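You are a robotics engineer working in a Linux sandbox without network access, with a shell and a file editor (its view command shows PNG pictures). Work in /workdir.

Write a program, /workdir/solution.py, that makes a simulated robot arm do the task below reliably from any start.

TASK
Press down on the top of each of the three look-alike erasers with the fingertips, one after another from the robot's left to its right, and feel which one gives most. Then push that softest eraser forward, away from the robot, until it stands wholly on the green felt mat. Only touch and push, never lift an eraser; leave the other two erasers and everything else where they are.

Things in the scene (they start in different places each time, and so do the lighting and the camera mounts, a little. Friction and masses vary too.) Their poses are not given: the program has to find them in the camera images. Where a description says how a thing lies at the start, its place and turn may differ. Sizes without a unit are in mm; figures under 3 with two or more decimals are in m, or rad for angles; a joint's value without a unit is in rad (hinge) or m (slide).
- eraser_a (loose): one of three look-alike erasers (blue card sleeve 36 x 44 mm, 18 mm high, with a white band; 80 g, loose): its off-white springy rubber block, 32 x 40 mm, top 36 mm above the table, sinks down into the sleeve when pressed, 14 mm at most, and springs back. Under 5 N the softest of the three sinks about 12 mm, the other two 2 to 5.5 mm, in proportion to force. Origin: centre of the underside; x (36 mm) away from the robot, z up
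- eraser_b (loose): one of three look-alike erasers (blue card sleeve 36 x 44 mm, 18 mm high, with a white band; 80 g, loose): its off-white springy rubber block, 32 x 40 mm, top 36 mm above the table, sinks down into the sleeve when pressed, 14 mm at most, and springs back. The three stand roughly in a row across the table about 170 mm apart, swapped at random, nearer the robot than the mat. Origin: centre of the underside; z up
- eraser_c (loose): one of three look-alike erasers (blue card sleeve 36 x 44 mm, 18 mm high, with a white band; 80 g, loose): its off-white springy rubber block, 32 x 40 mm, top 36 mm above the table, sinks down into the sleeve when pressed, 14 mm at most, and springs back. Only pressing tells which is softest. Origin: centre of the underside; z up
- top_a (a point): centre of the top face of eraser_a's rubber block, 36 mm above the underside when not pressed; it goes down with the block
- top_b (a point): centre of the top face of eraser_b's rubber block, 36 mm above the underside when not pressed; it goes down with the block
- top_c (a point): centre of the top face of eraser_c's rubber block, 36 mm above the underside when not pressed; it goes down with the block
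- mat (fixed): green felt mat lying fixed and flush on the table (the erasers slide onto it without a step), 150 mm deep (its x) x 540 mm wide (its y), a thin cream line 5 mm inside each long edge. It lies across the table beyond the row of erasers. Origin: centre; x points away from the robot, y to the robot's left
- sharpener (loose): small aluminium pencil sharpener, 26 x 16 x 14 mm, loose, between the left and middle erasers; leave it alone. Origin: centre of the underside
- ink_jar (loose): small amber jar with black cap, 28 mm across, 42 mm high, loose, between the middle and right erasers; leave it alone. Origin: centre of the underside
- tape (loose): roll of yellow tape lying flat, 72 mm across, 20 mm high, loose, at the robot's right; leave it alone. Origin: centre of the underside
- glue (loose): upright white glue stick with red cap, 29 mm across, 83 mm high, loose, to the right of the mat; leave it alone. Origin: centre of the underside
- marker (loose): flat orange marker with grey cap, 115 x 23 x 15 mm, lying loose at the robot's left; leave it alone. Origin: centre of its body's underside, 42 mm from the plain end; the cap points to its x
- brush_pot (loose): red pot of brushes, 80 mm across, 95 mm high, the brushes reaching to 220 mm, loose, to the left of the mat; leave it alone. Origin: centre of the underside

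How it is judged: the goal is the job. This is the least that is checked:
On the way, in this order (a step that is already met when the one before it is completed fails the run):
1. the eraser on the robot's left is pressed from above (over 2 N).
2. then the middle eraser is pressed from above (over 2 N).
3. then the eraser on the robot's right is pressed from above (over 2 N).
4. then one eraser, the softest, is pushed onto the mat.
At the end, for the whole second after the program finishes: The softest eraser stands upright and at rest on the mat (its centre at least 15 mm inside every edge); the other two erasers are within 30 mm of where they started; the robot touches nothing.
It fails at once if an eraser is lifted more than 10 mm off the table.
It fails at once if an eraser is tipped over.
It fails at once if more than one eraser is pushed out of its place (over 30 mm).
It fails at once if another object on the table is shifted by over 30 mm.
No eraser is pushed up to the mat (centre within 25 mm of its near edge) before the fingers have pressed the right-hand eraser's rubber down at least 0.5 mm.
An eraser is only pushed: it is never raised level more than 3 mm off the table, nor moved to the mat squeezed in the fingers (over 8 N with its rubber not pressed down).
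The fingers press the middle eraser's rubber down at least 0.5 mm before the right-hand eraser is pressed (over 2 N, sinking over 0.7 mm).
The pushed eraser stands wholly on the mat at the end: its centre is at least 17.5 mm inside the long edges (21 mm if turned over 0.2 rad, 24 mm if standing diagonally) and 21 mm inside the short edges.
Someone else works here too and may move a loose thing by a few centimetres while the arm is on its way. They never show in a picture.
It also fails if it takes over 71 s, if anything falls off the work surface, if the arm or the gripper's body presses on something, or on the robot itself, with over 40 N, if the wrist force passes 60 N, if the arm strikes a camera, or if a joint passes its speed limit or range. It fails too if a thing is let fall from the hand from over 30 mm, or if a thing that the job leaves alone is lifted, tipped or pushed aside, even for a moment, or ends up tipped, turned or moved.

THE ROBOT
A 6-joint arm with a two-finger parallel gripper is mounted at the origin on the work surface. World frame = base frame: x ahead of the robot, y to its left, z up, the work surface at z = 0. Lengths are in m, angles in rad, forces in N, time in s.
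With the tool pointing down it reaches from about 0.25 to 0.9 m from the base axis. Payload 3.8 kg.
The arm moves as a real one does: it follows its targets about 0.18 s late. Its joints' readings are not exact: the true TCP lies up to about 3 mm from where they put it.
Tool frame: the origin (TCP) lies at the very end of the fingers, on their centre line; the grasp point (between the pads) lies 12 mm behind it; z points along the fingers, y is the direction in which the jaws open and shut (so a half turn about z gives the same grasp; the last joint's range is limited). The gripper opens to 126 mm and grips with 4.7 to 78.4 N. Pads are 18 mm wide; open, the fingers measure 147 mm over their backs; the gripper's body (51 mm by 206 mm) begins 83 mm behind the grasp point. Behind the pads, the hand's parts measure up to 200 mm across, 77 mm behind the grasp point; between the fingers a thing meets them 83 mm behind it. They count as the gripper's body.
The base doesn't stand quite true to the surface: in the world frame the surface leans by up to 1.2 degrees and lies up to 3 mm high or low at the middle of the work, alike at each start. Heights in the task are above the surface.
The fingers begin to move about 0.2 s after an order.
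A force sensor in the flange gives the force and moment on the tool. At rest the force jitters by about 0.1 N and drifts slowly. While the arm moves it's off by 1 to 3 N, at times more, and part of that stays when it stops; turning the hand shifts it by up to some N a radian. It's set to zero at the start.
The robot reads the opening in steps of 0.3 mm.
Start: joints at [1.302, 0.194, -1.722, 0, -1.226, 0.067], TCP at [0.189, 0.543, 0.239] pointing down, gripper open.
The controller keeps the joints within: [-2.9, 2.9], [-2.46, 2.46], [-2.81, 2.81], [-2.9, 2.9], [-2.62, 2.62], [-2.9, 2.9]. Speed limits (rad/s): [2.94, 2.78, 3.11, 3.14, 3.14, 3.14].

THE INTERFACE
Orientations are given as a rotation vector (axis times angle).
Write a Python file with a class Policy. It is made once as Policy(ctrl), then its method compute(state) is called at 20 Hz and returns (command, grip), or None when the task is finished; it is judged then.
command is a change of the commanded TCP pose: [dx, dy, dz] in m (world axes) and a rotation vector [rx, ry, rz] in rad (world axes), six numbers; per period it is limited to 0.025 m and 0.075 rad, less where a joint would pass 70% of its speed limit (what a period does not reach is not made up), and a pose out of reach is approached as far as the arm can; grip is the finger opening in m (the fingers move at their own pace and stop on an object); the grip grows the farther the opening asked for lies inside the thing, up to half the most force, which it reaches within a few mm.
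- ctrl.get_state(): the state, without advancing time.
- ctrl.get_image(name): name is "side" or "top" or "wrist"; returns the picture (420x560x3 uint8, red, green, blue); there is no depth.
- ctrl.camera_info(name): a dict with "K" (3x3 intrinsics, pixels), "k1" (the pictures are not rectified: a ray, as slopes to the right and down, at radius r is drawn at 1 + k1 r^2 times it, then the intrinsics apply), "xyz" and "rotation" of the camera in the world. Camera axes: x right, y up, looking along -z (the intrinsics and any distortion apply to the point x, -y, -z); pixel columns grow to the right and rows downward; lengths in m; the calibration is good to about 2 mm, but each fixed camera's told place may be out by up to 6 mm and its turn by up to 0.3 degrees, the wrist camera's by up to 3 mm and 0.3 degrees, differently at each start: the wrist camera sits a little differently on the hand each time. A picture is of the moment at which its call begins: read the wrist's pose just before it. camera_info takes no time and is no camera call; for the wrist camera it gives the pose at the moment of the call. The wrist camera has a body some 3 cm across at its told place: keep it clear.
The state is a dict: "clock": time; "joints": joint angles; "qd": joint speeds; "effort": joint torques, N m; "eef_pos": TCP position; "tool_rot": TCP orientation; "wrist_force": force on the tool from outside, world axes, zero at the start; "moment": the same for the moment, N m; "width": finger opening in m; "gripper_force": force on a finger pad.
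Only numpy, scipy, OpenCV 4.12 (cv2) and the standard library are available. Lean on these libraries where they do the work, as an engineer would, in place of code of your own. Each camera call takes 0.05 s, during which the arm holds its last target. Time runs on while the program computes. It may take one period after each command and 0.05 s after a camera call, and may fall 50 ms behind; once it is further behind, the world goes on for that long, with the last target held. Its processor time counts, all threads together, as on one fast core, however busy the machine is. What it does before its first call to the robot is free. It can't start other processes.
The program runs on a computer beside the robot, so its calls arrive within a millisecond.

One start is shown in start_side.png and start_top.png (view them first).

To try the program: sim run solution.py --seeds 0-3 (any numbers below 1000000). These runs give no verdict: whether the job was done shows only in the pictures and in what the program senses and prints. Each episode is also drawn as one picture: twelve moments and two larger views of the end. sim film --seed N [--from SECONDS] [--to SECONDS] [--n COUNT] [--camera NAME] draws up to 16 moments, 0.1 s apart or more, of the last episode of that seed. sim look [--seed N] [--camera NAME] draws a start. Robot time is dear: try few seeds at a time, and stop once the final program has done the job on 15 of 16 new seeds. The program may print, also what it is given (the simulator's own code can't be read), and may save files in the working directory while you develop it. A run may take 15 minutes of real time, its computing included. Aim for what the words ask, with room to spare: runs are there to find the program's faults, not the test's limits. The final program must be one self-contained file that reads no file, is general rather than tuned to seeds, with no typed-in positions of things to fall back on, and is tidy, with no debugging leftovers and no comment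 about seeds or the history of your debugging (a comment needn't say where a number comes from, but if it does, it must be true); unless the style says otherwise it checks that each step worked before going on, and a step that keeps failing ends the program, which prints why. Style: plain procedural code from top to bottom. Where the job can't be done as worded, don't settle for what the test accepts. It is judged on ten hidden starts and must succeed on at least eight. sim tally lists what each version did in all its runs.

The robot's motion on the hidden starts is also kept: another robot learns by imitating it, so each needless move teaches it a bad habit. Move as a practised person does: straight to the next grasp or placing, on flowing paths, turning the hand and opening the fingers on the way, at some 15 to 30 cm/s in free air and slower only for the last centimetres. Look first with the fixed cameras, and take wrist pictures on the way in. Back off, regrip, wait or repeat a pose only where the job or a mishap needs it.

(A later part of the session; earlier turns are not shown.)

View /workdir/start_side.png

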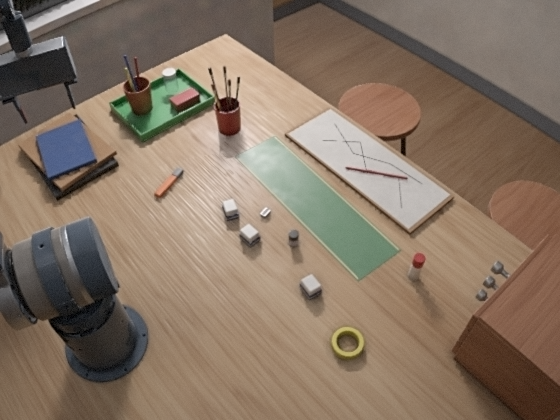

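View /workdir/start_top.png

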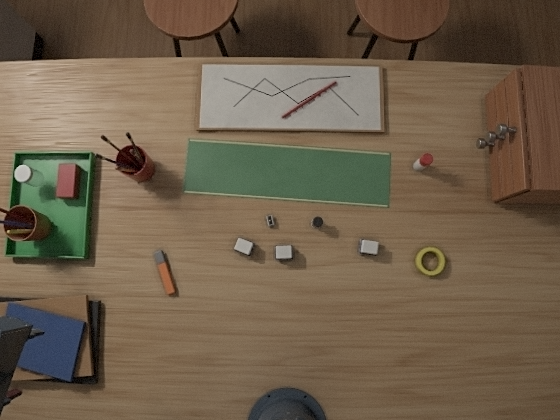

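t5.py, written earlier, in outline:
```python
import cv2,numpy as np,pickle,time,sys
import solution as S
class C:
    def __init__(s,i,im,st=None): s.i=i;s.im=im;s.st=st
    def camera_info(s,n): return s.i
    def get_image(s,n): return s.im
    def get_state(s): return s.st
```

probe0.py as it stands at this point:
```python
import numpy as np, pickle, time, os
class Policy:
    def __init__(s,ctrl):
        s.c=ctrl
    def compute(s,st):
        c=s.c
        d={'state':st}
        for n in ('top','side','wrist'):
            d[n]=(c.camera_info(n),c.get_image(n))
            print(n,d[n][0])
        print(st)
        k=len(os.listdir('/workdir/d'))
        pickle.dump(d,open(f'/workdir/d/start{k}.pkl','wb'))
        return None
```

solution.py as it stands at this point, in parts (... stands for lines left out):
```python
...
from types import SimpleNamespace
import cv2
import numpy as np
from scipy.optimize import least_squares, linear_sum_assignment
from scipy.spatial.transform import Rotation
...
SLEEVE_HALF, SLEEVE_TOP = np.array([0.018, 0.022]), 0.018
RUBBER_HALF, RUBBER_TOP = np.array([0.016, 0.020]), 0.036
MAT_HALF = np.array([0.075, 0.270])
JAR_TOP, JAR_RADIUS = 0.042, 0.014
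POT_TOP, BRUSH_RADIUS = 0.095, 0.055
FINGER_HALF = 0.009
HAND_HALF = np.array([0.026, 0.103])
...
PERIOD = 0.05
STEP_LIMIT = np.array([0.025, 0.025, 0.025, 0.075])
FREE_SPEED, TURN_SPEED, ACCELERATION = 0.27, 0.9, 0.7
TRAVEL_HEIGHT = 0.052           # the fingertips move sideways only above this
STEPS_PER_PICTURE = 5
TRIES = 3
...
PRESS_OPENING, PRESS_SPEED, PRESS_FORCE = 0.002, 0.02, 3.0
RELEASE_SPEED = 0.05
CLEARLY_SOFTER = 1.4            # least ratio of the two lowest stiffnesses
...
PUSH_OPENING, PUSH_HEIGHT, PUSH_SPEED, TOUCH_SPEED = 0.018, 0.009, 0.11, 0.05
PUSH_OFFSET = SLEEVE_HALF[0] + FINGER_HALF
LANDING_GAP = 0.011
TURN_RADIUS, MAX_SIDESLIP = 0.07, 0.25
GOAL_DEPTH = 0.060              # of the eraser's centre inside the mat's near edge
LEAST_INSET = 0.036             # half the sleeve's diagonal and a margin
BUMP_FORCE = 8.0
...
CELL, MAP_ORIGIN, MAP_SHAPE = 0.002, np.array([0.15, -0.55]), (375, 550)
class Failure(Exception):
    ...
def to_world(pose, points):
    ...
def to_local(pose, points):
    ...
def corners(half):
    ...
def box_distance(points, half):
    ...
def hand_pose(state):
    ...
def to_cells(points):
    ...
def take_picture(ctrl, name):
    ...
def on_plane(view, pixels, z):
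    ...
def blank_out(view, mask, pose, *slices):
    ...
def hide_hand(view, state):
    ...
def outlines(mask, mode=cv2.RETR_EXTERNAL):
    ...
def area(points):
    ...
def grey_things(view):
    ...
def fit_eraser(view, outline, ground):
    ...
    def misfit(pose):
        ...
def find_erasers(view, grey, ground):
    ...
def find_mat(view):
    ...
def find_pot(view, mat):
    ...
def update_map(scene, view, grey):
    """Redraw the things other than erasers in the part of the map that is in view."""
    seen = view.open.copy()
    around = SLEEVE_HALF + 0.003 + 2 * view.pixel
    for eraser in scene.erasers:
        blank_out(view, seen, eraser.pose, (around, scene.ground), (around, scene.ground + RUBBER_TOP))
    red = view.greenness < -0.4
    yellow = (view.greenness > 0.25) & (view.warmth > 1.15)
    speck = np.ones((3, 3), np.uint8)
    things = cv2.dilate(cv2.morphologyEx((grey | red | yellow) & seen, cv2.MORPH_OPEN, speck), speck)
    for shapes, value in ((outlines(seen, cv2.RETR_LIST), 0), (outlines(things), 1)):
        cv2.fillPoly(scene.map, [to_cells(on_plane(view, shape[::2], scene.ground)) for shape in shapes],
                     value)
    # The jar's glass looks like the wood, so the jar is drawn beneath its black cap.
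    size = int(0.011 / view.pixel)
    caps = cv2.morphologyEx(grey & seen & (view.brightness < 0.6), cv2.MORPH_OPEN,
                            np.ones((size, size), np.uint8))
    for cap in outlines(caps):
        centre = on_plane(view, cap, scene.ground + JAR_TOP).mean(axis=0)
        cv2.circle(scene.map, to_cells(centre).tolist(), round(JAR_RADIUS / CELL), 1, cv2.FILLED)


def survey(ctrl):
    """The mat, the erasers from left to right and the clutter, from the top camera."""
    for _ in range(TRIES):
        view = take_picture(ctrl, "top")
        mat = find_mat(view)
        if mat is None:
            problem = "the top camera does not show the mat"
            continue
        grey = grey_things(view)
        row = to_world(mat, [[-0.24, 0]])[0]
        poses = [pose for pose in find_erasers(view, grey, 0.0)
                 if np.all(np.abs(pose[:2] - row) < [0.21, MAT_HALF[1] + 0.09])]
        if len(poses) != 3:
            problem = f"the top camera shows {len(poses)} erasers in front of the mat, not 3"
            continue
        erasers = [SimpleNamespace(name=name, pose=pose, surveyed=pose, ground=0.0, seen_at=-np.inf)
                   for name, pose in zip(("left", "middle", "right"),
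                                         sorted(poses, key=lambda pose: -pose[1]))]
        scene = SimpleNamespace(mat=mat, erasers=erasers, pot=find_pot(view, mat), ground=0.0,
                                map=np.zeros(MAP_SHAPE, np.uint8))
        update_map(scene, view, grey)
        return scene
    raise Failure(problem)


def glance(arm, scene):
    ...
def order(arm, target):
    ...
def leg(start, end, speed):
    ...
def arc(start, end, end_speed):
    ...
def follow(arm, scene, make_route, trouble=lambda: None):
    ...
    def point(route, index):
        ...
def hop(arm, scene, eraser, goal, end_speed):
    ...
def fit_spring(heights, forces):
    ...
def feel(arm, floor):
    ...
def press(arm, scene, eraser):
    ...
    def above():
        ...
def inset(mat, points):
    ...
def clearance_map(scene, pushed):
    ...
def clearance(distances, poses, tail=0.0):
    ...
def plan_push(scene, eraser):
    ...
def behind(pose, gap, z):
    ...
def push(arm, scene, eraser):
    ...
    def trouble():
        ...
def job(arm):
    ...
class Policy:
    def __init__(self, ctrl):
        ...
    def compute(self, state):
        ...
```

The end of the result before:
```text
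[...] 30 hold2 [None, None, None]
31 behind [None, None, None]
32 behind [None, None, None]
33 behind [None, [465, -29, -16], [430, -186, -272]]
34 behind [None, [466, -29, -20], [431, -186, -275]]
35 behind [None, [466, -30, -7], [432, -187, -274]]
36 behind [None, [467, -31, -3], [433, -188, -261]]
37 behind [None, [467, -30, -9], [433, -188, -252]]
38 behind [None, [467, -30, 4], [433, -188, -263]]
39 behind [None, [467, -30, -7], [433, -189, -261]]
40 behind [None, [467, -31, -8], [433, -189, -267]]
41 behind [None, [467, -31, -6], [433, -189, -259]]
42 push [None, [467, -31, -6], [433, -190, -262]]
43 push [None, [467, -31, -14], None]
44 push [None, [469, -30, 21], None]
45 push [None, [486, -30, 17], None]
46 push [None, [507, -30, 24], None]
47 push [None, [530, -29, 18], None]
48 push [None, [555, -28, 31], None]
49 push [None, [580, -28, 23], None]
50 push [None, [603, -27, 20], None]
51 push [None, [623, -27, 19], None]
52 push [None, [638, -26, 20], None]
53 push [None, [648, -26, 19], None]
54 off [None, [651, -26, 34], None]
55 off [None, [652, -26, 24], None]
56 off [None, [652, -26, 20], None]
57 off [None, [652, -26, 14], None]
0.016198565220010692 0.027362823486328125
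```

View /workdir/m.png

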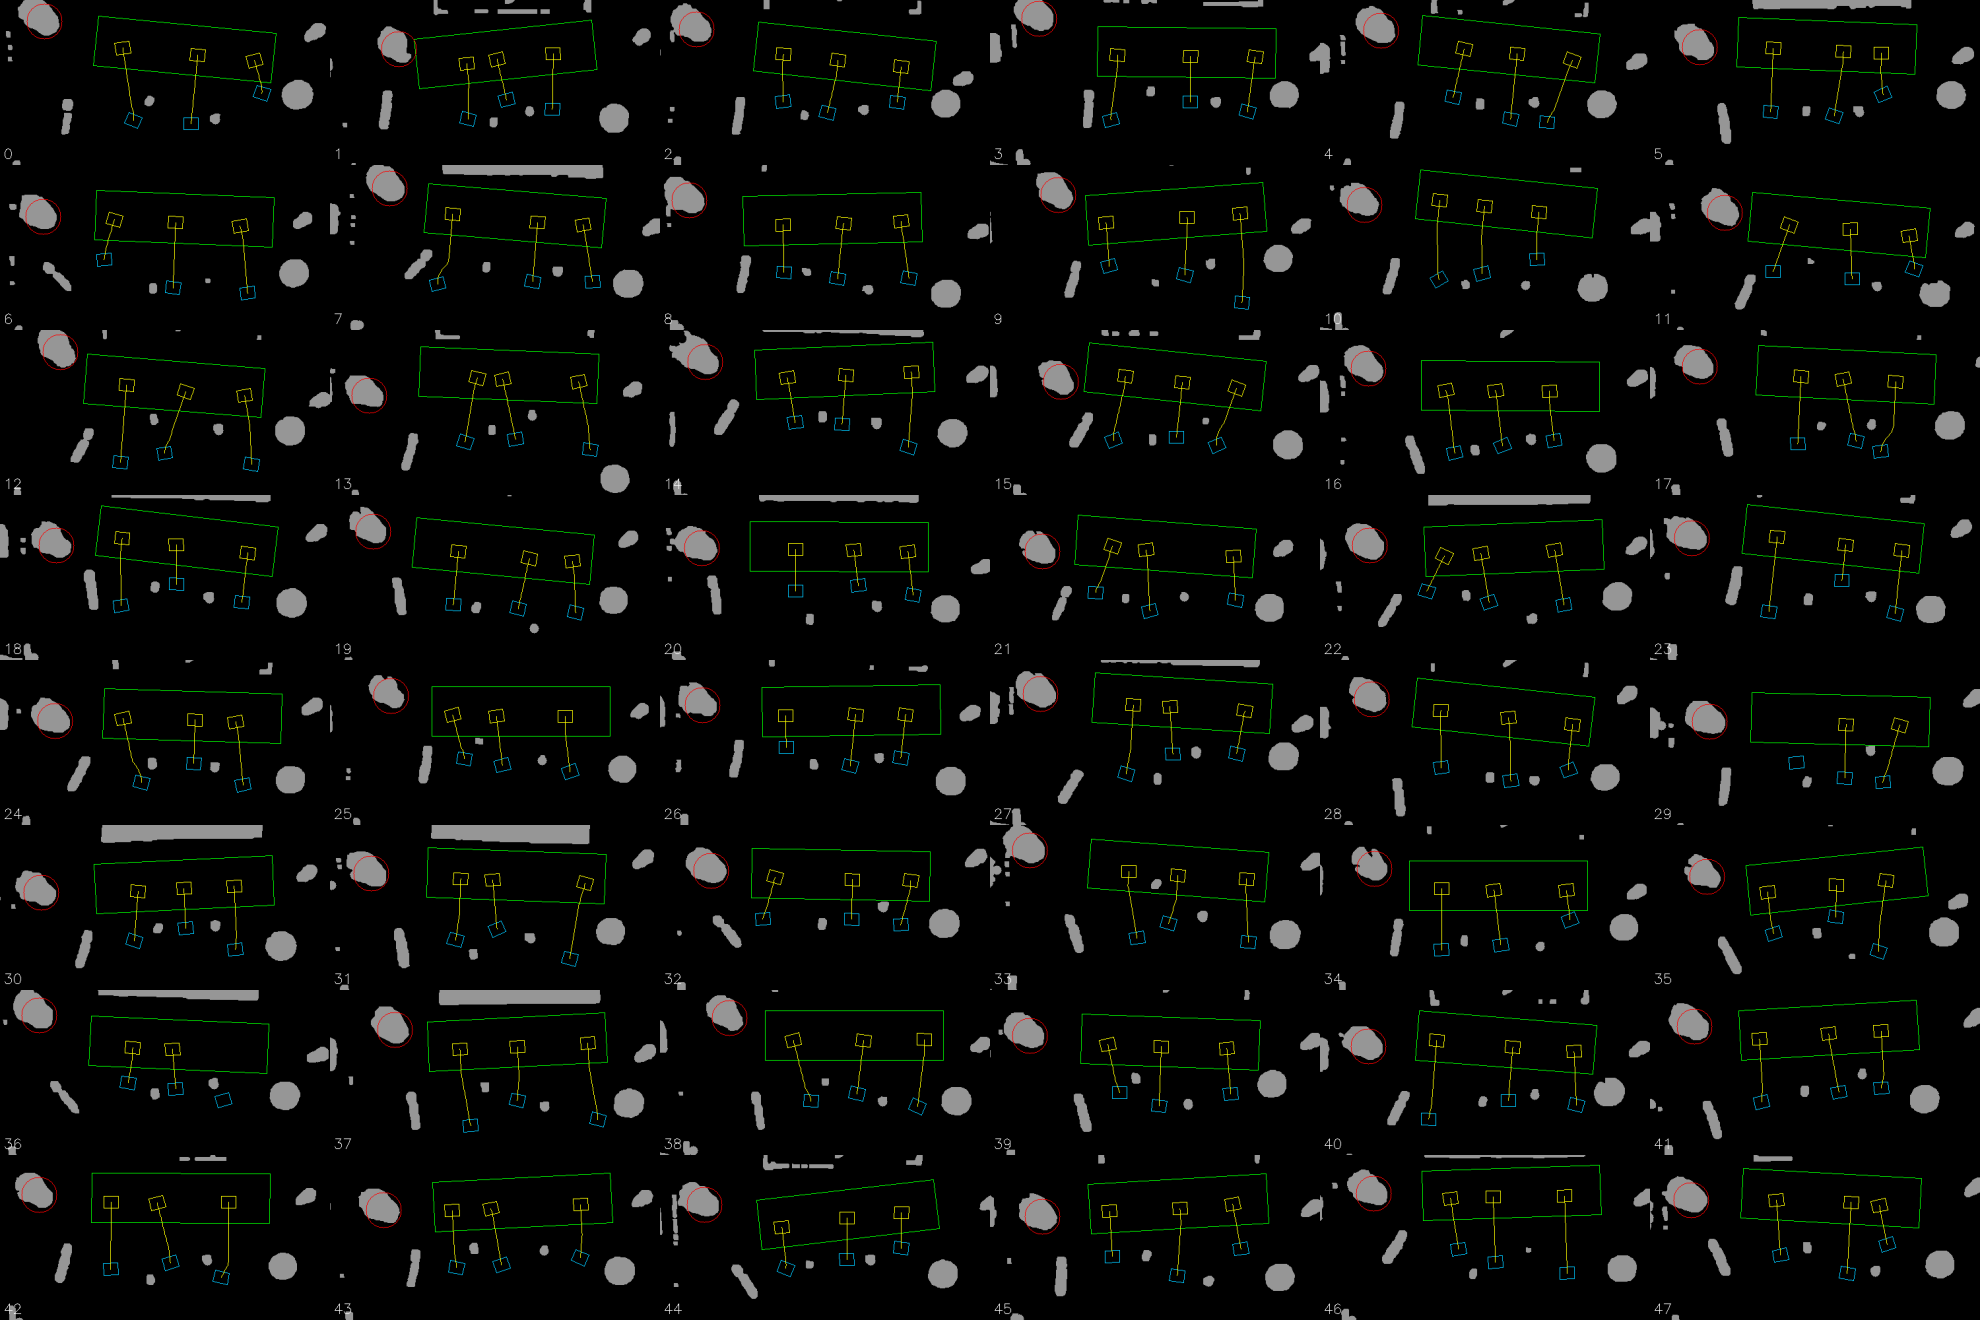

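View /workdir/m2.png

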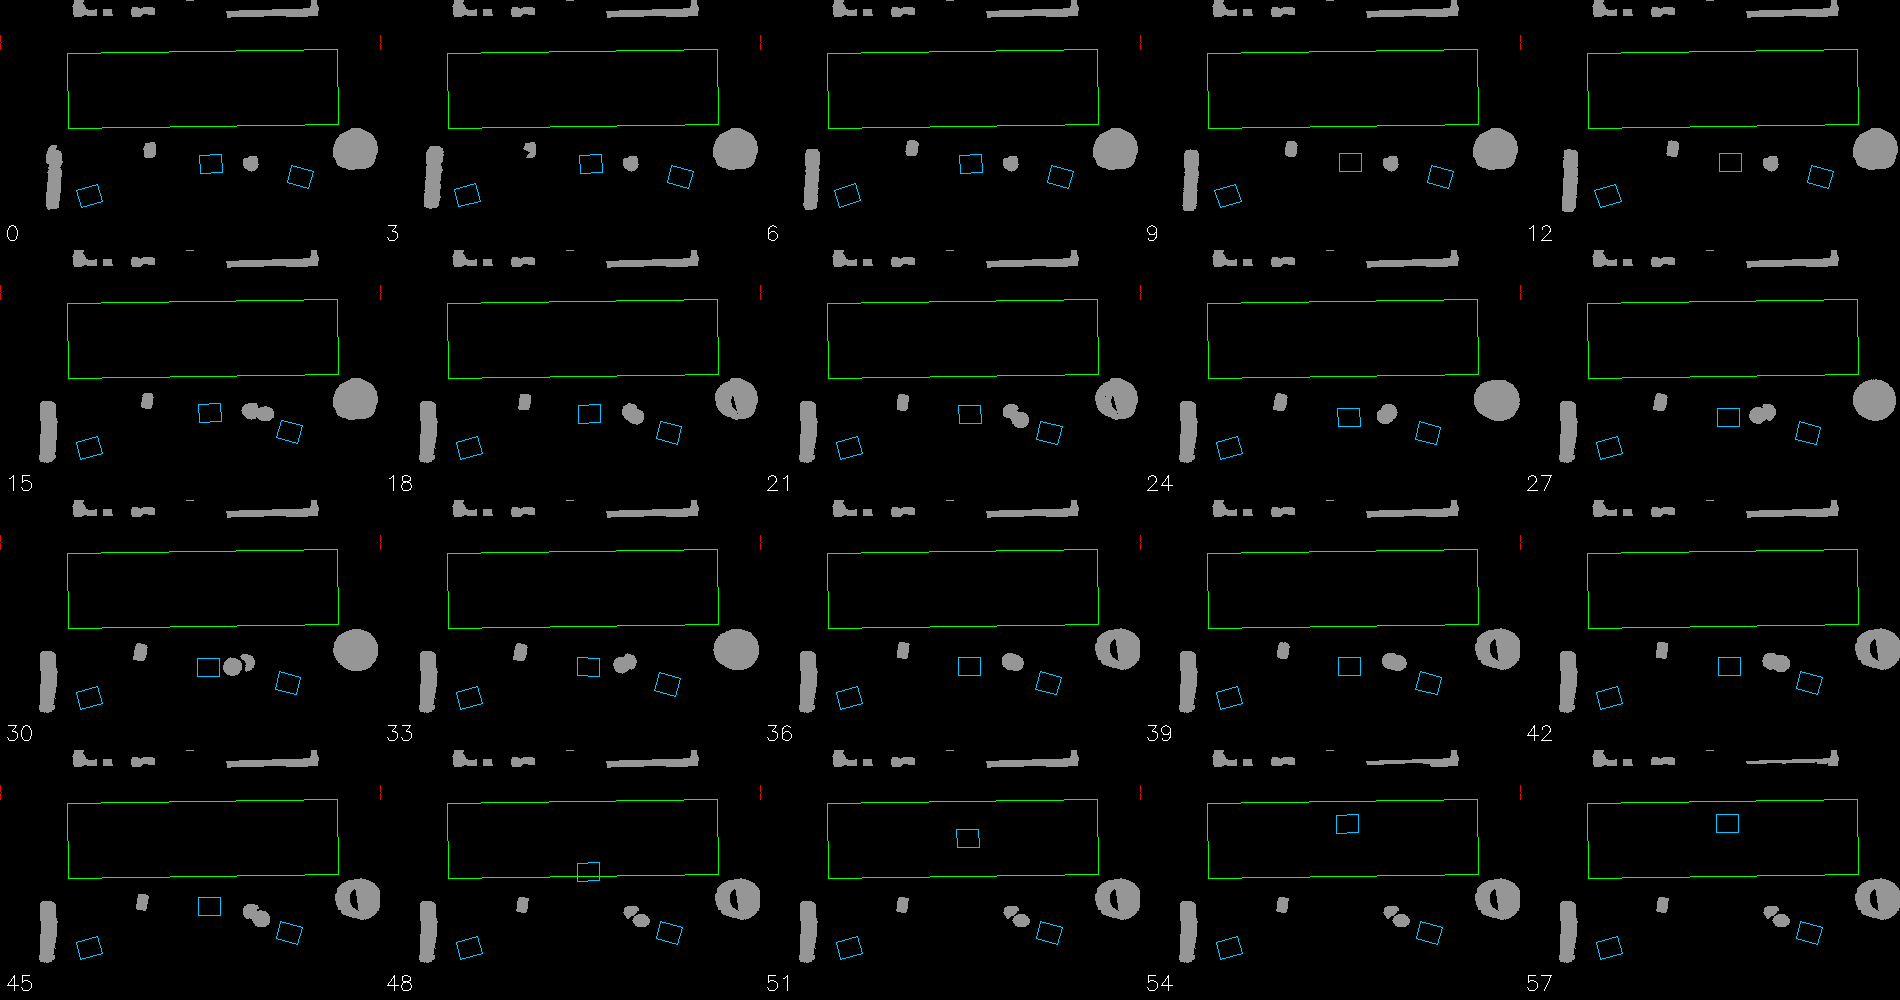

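```bash
cd /workdir; python3 - <<'E'
s=open('solution.py').read()
a=s.index("    red = view.greenness < -0.4"); b=s.index("def survey")
s=s[:a]+'''    # The jar's glass looks like the wood, so the jar is drawn beneath its black cap.
    size = int(0.011 / view.pixel)
    caps = cv2.morphologyEx(grey & seen & (view.brightness < 0.6), cv2.MORPH_OPEN,
                            np.ones((size, size), np.uint8))
    jars = [on_plane(view, cap, scene.ground + JAR_TOP).mean(axis=0) for cap in outlines(caps)]
    red = view.greenness < -0.4
    yellow = (view.greenness > 0.25) & (view.warmth > 1.15)
    speck = np.ones((3, 3), np.uint8)
    things = cv2.dilate(cv2.morphologyEx((grey | red | yellow) & seen, cv2.MORPH_OPEN, speck), speck)
    for shapes, value in ((outlines(seen, cv2.RETR_LIST), 0), (outlines(things), 1)):
        cv2.fillPoly(scene.map, [to_cells(on_plane(view, shape[::2], scene.ground)) for shape in shapes],
                     value)
    for centre in jars:
        cv2.circle(scene.map, to_cells(centre).tolist(), round(JAR_RADIUS / CELL), 1, cv2.FILLED)


'''+s[b:]
# drop the cap's own shadow on the table plane
s=s.replace("""    things = cv2.dilate(cv2.morphologyEx((grey | red | yellow) & seen, cv2.MORPH_OPEN, speck), speck)
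""","""    things = (grey | red | yellow) & seen & (1 - cv2.dilate(caps, speck, iterations=2))
    things = cv2.dilate(cv2.morphologyEx(things, cv2.MORPH_OPEN, speck), speck)
""")
open('solution.py','w').write(s)
E
cat > devtail.py <<'E'

import pickle, os, time
_L = dict(log=[], pics=[], plans=[], springs=[])
_tp, _gl, _pp, _fs, _P = take_picture, glance, plan_push, fit_spring, Policy
class _C:
    def __init__(s, c): s.c = c
    def get_state(s): return s.c.get_state()
    def camera_info(s, n): s.i = s.c.camera_info(n); s.st = s.c.get_state(); return s.i
    def get_image(s, n):
        im = s.c.get_image(n); _L['pics'].append(dict(name=n, info=s.i, st=s.st, im=im)); return im
def glance(arm, scene):
    _gl(arm, scene); _L['pics'][-1].update(er=[(e.pose.copy(), e.seen_at) for e in scene.erasers], map=np.packbits(scene.map), mat=scene.mat.copy(), pot=scene.pot)
def plan_push(scene, e, *a):
    t = _pp(scene, e, *a); _L['plans'].append((len(_L['pics']), t)); return t
def fit_spring(h, f):
    r = _fs(h, f); _L['springs'].append((h, f, r, _L['log'][-1][0]['eef_pos'])); return r
class Policy(_P):
    def __init__(s, c): super().__init__(_C(c))
    def compute(s, st):
        r = super().compute(st); _L['log'].append((st, s.arm.target.copy()))
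        if r is None:
            k = len([f for f in os.listdir('/workdir/d') if f.startswith('r')])
            print('log', k, 'end', round(st['clock'], 2)); pickle.dump(_L, open(f'/workdir/d/r{k}.pkl', 'wb'))
        return r
E
cat solution.py devtail.py > dev.py; sim run dev.py --seeds 0-2
```

```text
seed 0: ran (16.95 s)
  peaks (forces smoothed over 0.04 s; joint_speed as a share of its limit): {'wrist_N': 9.96, 'joint_speed': 0.32}
  printed:
    left eraser: gives 15.4 mm under 5 N
    middle eraser: gives 2.8 mm under 5 N
    right eraser: gives 5.2 mm under 5 N
    the left eraser is the softest and stands with its centre 60 mm inside the mat
    log 1 end 15.6
seed 1: ran (15.4 s)
  peaks (forces smoothed over 0.04 s; joint_speed as a share of its limit): {'wrist_N': 9.67, 'joint_speed': 0.21}
  printed:
    left eraser: gives 3.0 mm under 5 N
    middle eraser: gives 5.2 mm under 5 N
    right eraser: gives 13.7 mm under 5 N
    the right eraser is the softest and stands with its centre 65 mm inside the mat
    log 0 end 14.05
seed 2: ran (15.25 s)
  peaks (forces smoothed over 0.04 s; joint_speed as a share of its limit): {'wrist_N': 9.76, 'joint_speed': 0.2}; upsets: ['eraser_a was moved 19 mm at 2.0 s']
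  printed:
    left eraser: gives 5.0 mm under 5 N
    middle eraser: gives 2.8 mm under 5 N
    right eraser: gives 12.5 mm under 5 N
    the right eraser is the softest and stands with its centre 61 mm inside the mat
    log 2 end 13.9
seed 0 drawn, picture: /workdir/pics/film_6_0.png
seed 1 drawn, picture: /workdir/pics/film_6_1.png
seed 2 drawn, picture: /workdir/pics/film_6_2.png
3 run
```

View /workdir/pics/film_6_0.png

```bash
cd /workdir; cat > an.py <<'E'
import sys,pickle,cv2,numpy as np
import solution as S
from t5 import draw
from types import SimpleNamespace as N
np.set_printoptions(precision=1,suppress=True,linewidth=170)
def plot(series,h=220,w=1800,T=16):
    im=np.full((h,w,3),255,'uint8')
    for k in range(T+1): cv2.line(im,(int(k/T*w),0),(int(k/T*w),h),(220,220,220))
    for t,y,lo,hi,c in series:
        cv2.polylines(im,[np.c_[t/T*w,h-(y-lo)/(hi-lo)*h].astype('i4')],False,c,1,16)
    cv2.line(im,(0,h-1),(w,h-1),(0,0,0)); return im
rows=[]
for k in sys.argv[1:]:
    L=pickle.load(open(f'd/r{k}.pkl','rb'))
    t=np.array([s['clock'] for s,_ in L['log']]); p=np.array([s['eef_pos'] for s,_ in L['log']]); F=np.array([s['wrist_force'] for s,_ in L['log']])
    v=np.r_[0,np.linalg.norm(np.diff(p,axis=0),axis=1)/np.diff(t)]
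    rows.append(plot([(t,v,0,.35,(255,0,0)),(t,p[:,2],0,.14,(0,150,0)),(t,F[:,2],-3,12,(0,0,255))],T=18))
    print('run',k,'max dt',np.diff(t).max().round(3),'n late',(np.diff(t)>.11).sum())
    for h,f,r,e in L['springs']: print('  spring xy',e[:2]*1000,'top %.1f k %.2f depth %.1f'%(r[0]*1000,r[1]/1000,(r[0]-h.min())*1000),'n',len(h))
    W=[q for q in L['pics'] if 'er' in q]
    for i in range(3):
        z=[(q['st']['clock'],q['er'][i][0]) for q in W if abs(q['er'][i][1]-q['st']['clock'])<1e-6]
        print('  e',i,' '.join(f"{c:.1f}:({a[0]*1000:.0f},{a[1]*1000:.0f},{a[2]:.2f})" for c,a in z))
    for n,tr in L['plans']:
        print('  plan',tr[0].round(3).tolist(),tr[-1].round(3).tolist())
    o=[]
    for q in L['pics'][L['plans'][0][0]-2:] if L['plans'] else []:
        if 'er' not in q: continue
        hp=S.hand_pose(q['st']); e=min(q['er'],key=lambda e:np.linalg.norm(e[0][:2]-hp[:2]))
        l=S.to_local(hp[[0,1,3]],e[0][:2])*1000
        o.append(f"{q['st']['clock']:.1f}:z{hp[2]*1000:.0f}({l[0]:.0f},{l[1]:.0f},{e[0][2]-hp[3]:.2f}){'' if abs(e[1]-q['st']['clock'])<1e-6 else '?'}")
    print('  rel',' '.join(o))
    if L['plans']:
        n,tr=L['plans'][0]; q=L['pics'][n-1]; q2=L['pics'][-1]; ims=[]
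        for qq in (q,q2):
            sc=N(map=np.unpackbits(qq['map'])[:375*550].reshape(375,550),mat=qq['mat'],pot=qq['pot'],erasers=[N(pose=e[0]) for e in qq['er']])
            m=draw(sc,[x[1] for x in L['plans']])[50:300,30:500]; ims+=[cv2.resize(qq['im'][:300,:,::-1],(430,250)),m]
        rows.append(np.hstack(ims))
cv2.imwrite('m.png',np.vstack(rows))
E
python3 an.py 1 0 2
```

View /workdir/m.png

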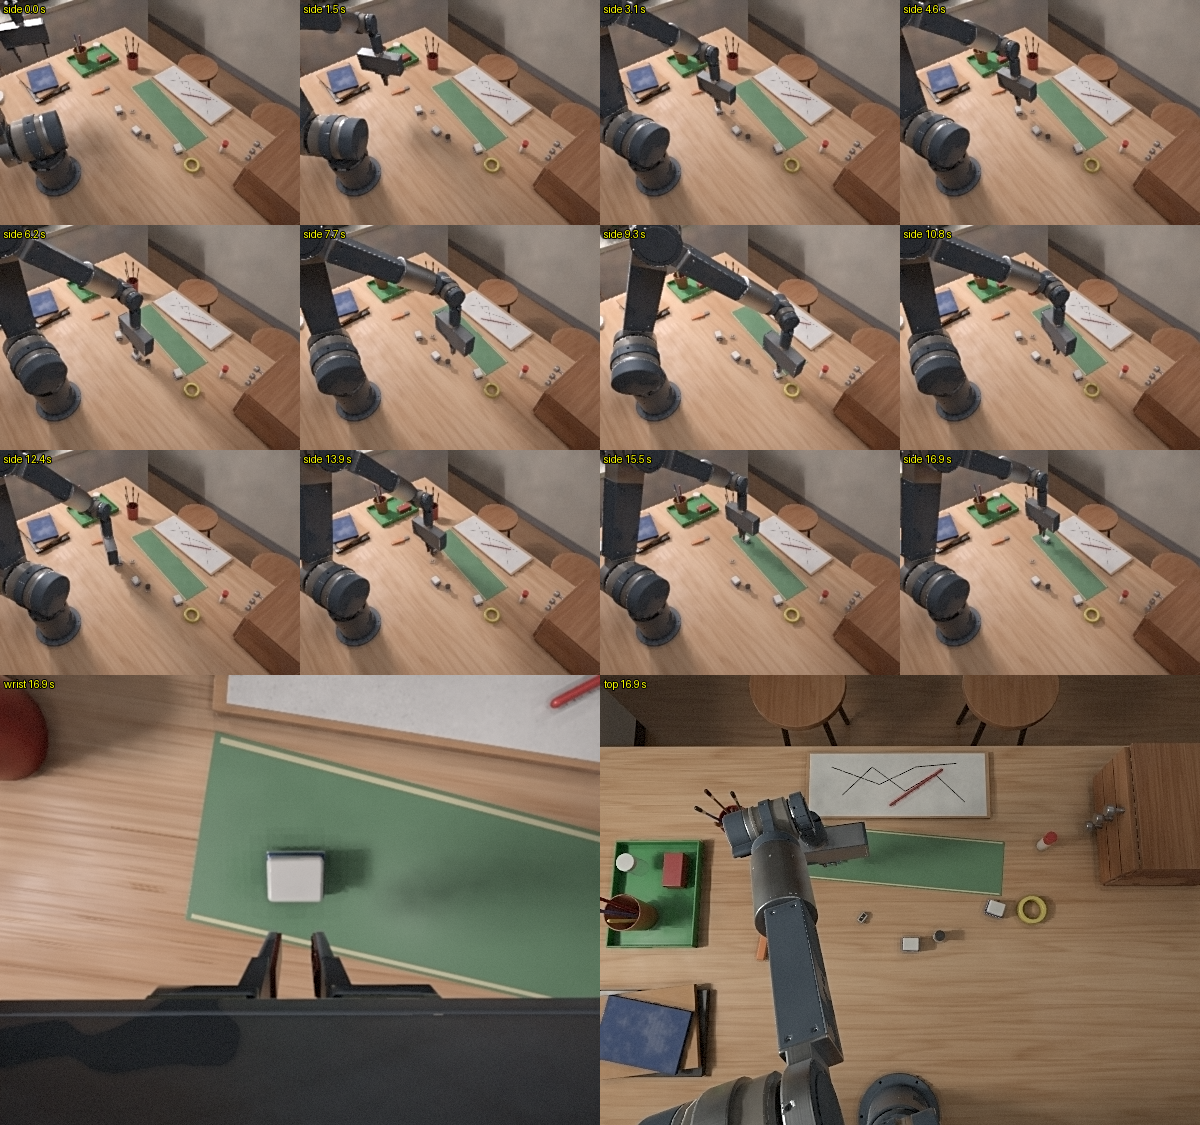

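```text
run 1 max dt 0.1 n late 0
  spring xy [431.9 142.9] top 39.2 k 0.32 depth 12.8 n 31
  spring xy [421.9 -31. ] top 39.2 k 1.80 depth 5.2 n 27
  spring xy [ 516.  -247.1] top 42.5 k 0.96 depth 7.0 n 26
  e 0 1.1:(433,144,-0.34) 1.4:(432,143,-0.35) 1.8:(431,143,-0.37) 2.0:(432,142,-0.33) 4.7:(428,141,-0.37) 5.0:(426,140,-0.35) 11.4:(427,139,-0.35) 11.7:(427,140,-0.38) 12.1:(428,141,-0.37) 12.3:(428,141,-0.36) 12.7:(427,141,-0.36) 12.9:(443,142,-0.11) 13.2:(471,148,0.11) 13.6:(502,155,0.18) 13.8:(536,159,0.17) 14.2:(568,164,0.15) 14.4:(601,169,0.17) 14.8:(634,174,0.16) 15.1:(649,176,0.15) 15.3:(650,177,0.15) 15.6:(650,177,0.15)
  e 1 4.7:(422,-32,-0.00) 5.0:(422,-32,-0.00) 7.5:(416,-33,-0.01) 11.4:(419,-31,-0.03) 11.7:(420,-29,-0.01) 12.1:(420,-31,-0.01)
  e 2 7.5:(516,-247,-0.31) 7.8:(515,-247,-0.31) 8.2:(514,-247,-0.31) 10.5:(510,-252,-0.32) 10.8:(510,-251,-0.33) 11.1:(511,-251,-0.32)
  plan [0.427, 0.14, -0.377] [0.652, 0.176, 0.152]
  rel 11.4:z101(7,-64,0.23) 11.7:z91(9,36,-0.05) 12.1:z59(34,2,-0.00) 12.3:z21(38,2,0.02) 12.7:z12(31,1,-0.01) 12.9:z12(26,0,0.01) 13.2:z12(26,0,0.00) 13.6:z13(26,0,-0.01) 13.8:z13(25,0,-0.00) 14.2:z13(25,0,-0.00) 14.4:z13(26,0,0.01) 14.8:z13(26,0,0.01) 15.1:z13(26,0,0.00) 15.3:z29(35,2,-0.00) 15.6:z68(34,2,0.00)
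run 0 max dt 0.1 n late 0
  spring xy [439.1 142.5] top 38.0 k 1.65 depth 5.2 n 25
  spring xy [499.  23.] top 39.5 k 0.96 depth 6.5 n 27
  spring xy [ 466.2 -119. ] top 40.2 k 0.36 depth 11.3 n 32
  e 0 1.1:(440,141,-0.20) 1.4:(439,142,-0.21) 1.8:(439,142,-0.23) 2.0:(439,142,-0.18) 4.4:(436,140,-0.21)
  e 1 1.8:(499,18,0.21) 2.0:(499,20,0.28) 3.8:(498,21,0.25) 4.1:(498,21,0.24) 4.4:(498,22,0.24) 4.7:(498,22,0.22) 7.0:(491,22,0.21) 7.3:(490,22,0.16) 10.3:(489,22,0.22) 10.6:(489,22,0.22) 11.7:(489,22,0.22)
  e 2 4.4:(467,-121,0.06) 4.7:(466,-121,0.05) 6.7:(467,-120,0.07) 7.0:(466,-120,0.05) 7.3:(466,-120,0.05) 10.0:(462,-126,0.03) 10.3:(462,-126,0.04) 10.6:(461,-126,0.03) 11.1:(462,-126,0.03) 11.4:(462,-126,0.04) 11.7:(462,-126,0.04) 12.0:(495,-124,0.07) 12.3:(527,-121,0.09) 12.6:(559,-118,0.09) 12.9:(592,-115,0.08) 13.2:(625,-112,0.10) 13.5:(640,-110,0.09) 13.8:(640,-110,0.10) 14.1:(640,-110,0.09)
  plan [0.461, -0.126, 0.033] [0.641, -0.109, 0.094]
  rel 10.3:z118(52,-7,-0.01) 10.6:z116(72,-9,-0.02) 11.1:z52(43,-0,-0.00) 11.4:z22(36,0,0.01) 11.7:z13(28,-2,0.00) 12.0:z14(27,-2,0.01) 12.3:z14(27,-2,0.00) 12.6:z14(28,-2,-0.00) 12.9:z14(28,-2,-0.01) 13.2:z14(28,-2,0.00) 13.5:z14(28,-2,-0.00) 13.8:z30(36,-4,0.00) 14.1:z69(34,-4,-0.01)
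run 2 max dt 0.1 n late 0
  spring xy [482.6 177.1] top 38.3 k 1.00 depth 7.2 n 27
  spring xy [466.9  31.3] top 39.0 k 1.81 depth 5.0 n 26
  spring xy [ 487.7 -176.2] top 40.6 k 0.40 depth 12.0 n 32
  e 0 1.1:(483,176,0.19) 1.4:(482,176,0.20) 1.8:(482,176,0.22) 2.0:(481,176,0.22) 4.5:(475,172,0.20) 4.8:(475,172,0.18) 6.8:(475,172,0.20) 7.0:(475,171,0.18)
  e 1 4.5:(467,30,-0.22) 4.8:(467,31,-0.22) 7.0:(464,29,-0.23) 7.3:(464,29,-0.22) 10.7:(463,28,-0.21)
  e 2 4.8:(489,-178,-0.09) 7.0:(489,-178,-0.09) 7.3:(488,-177,-0.11) 7.7:(487,-176,-0.12) 10.4:(484,-182,-0.14) 10.7:(483,-183,-0.13) 11.0:(484,-182,-0.15) 11.5:(484,-182,-0.14) 11.8:(483,-182,-0.13) 12.1:(483,-183,-0.13) 12.4:(513,-189,-0.18) 12.7:(545,-196,-0.20) 13.0:(577,-203,-0.20) 13.3:(598,-207,-0.20) 13.7:(598,-207,-0.21) 13.9:(598,-207,-0.20)
  plan [0.484, -0.182, -0.147] [0.601, -0.207, -0.205]
  rel 10.7:z118(51,-4,-0.01) 11.0:z117(74,-2,-0.03) 11.5:z52(42,1,0.01) 11.8:z22(35,-0,0.02) 12.1:z14(27,-1,0.02) 12.4:z15(25,-2,-0.00) 12.7:z15(25,-2,-0.00) 13.0:z15(25,-2,0.00) 13.3:z14(25,-2,0.00) 13.7:z31(34,-2,-0.00) 13.9:z69(33,-2,0.00)
```

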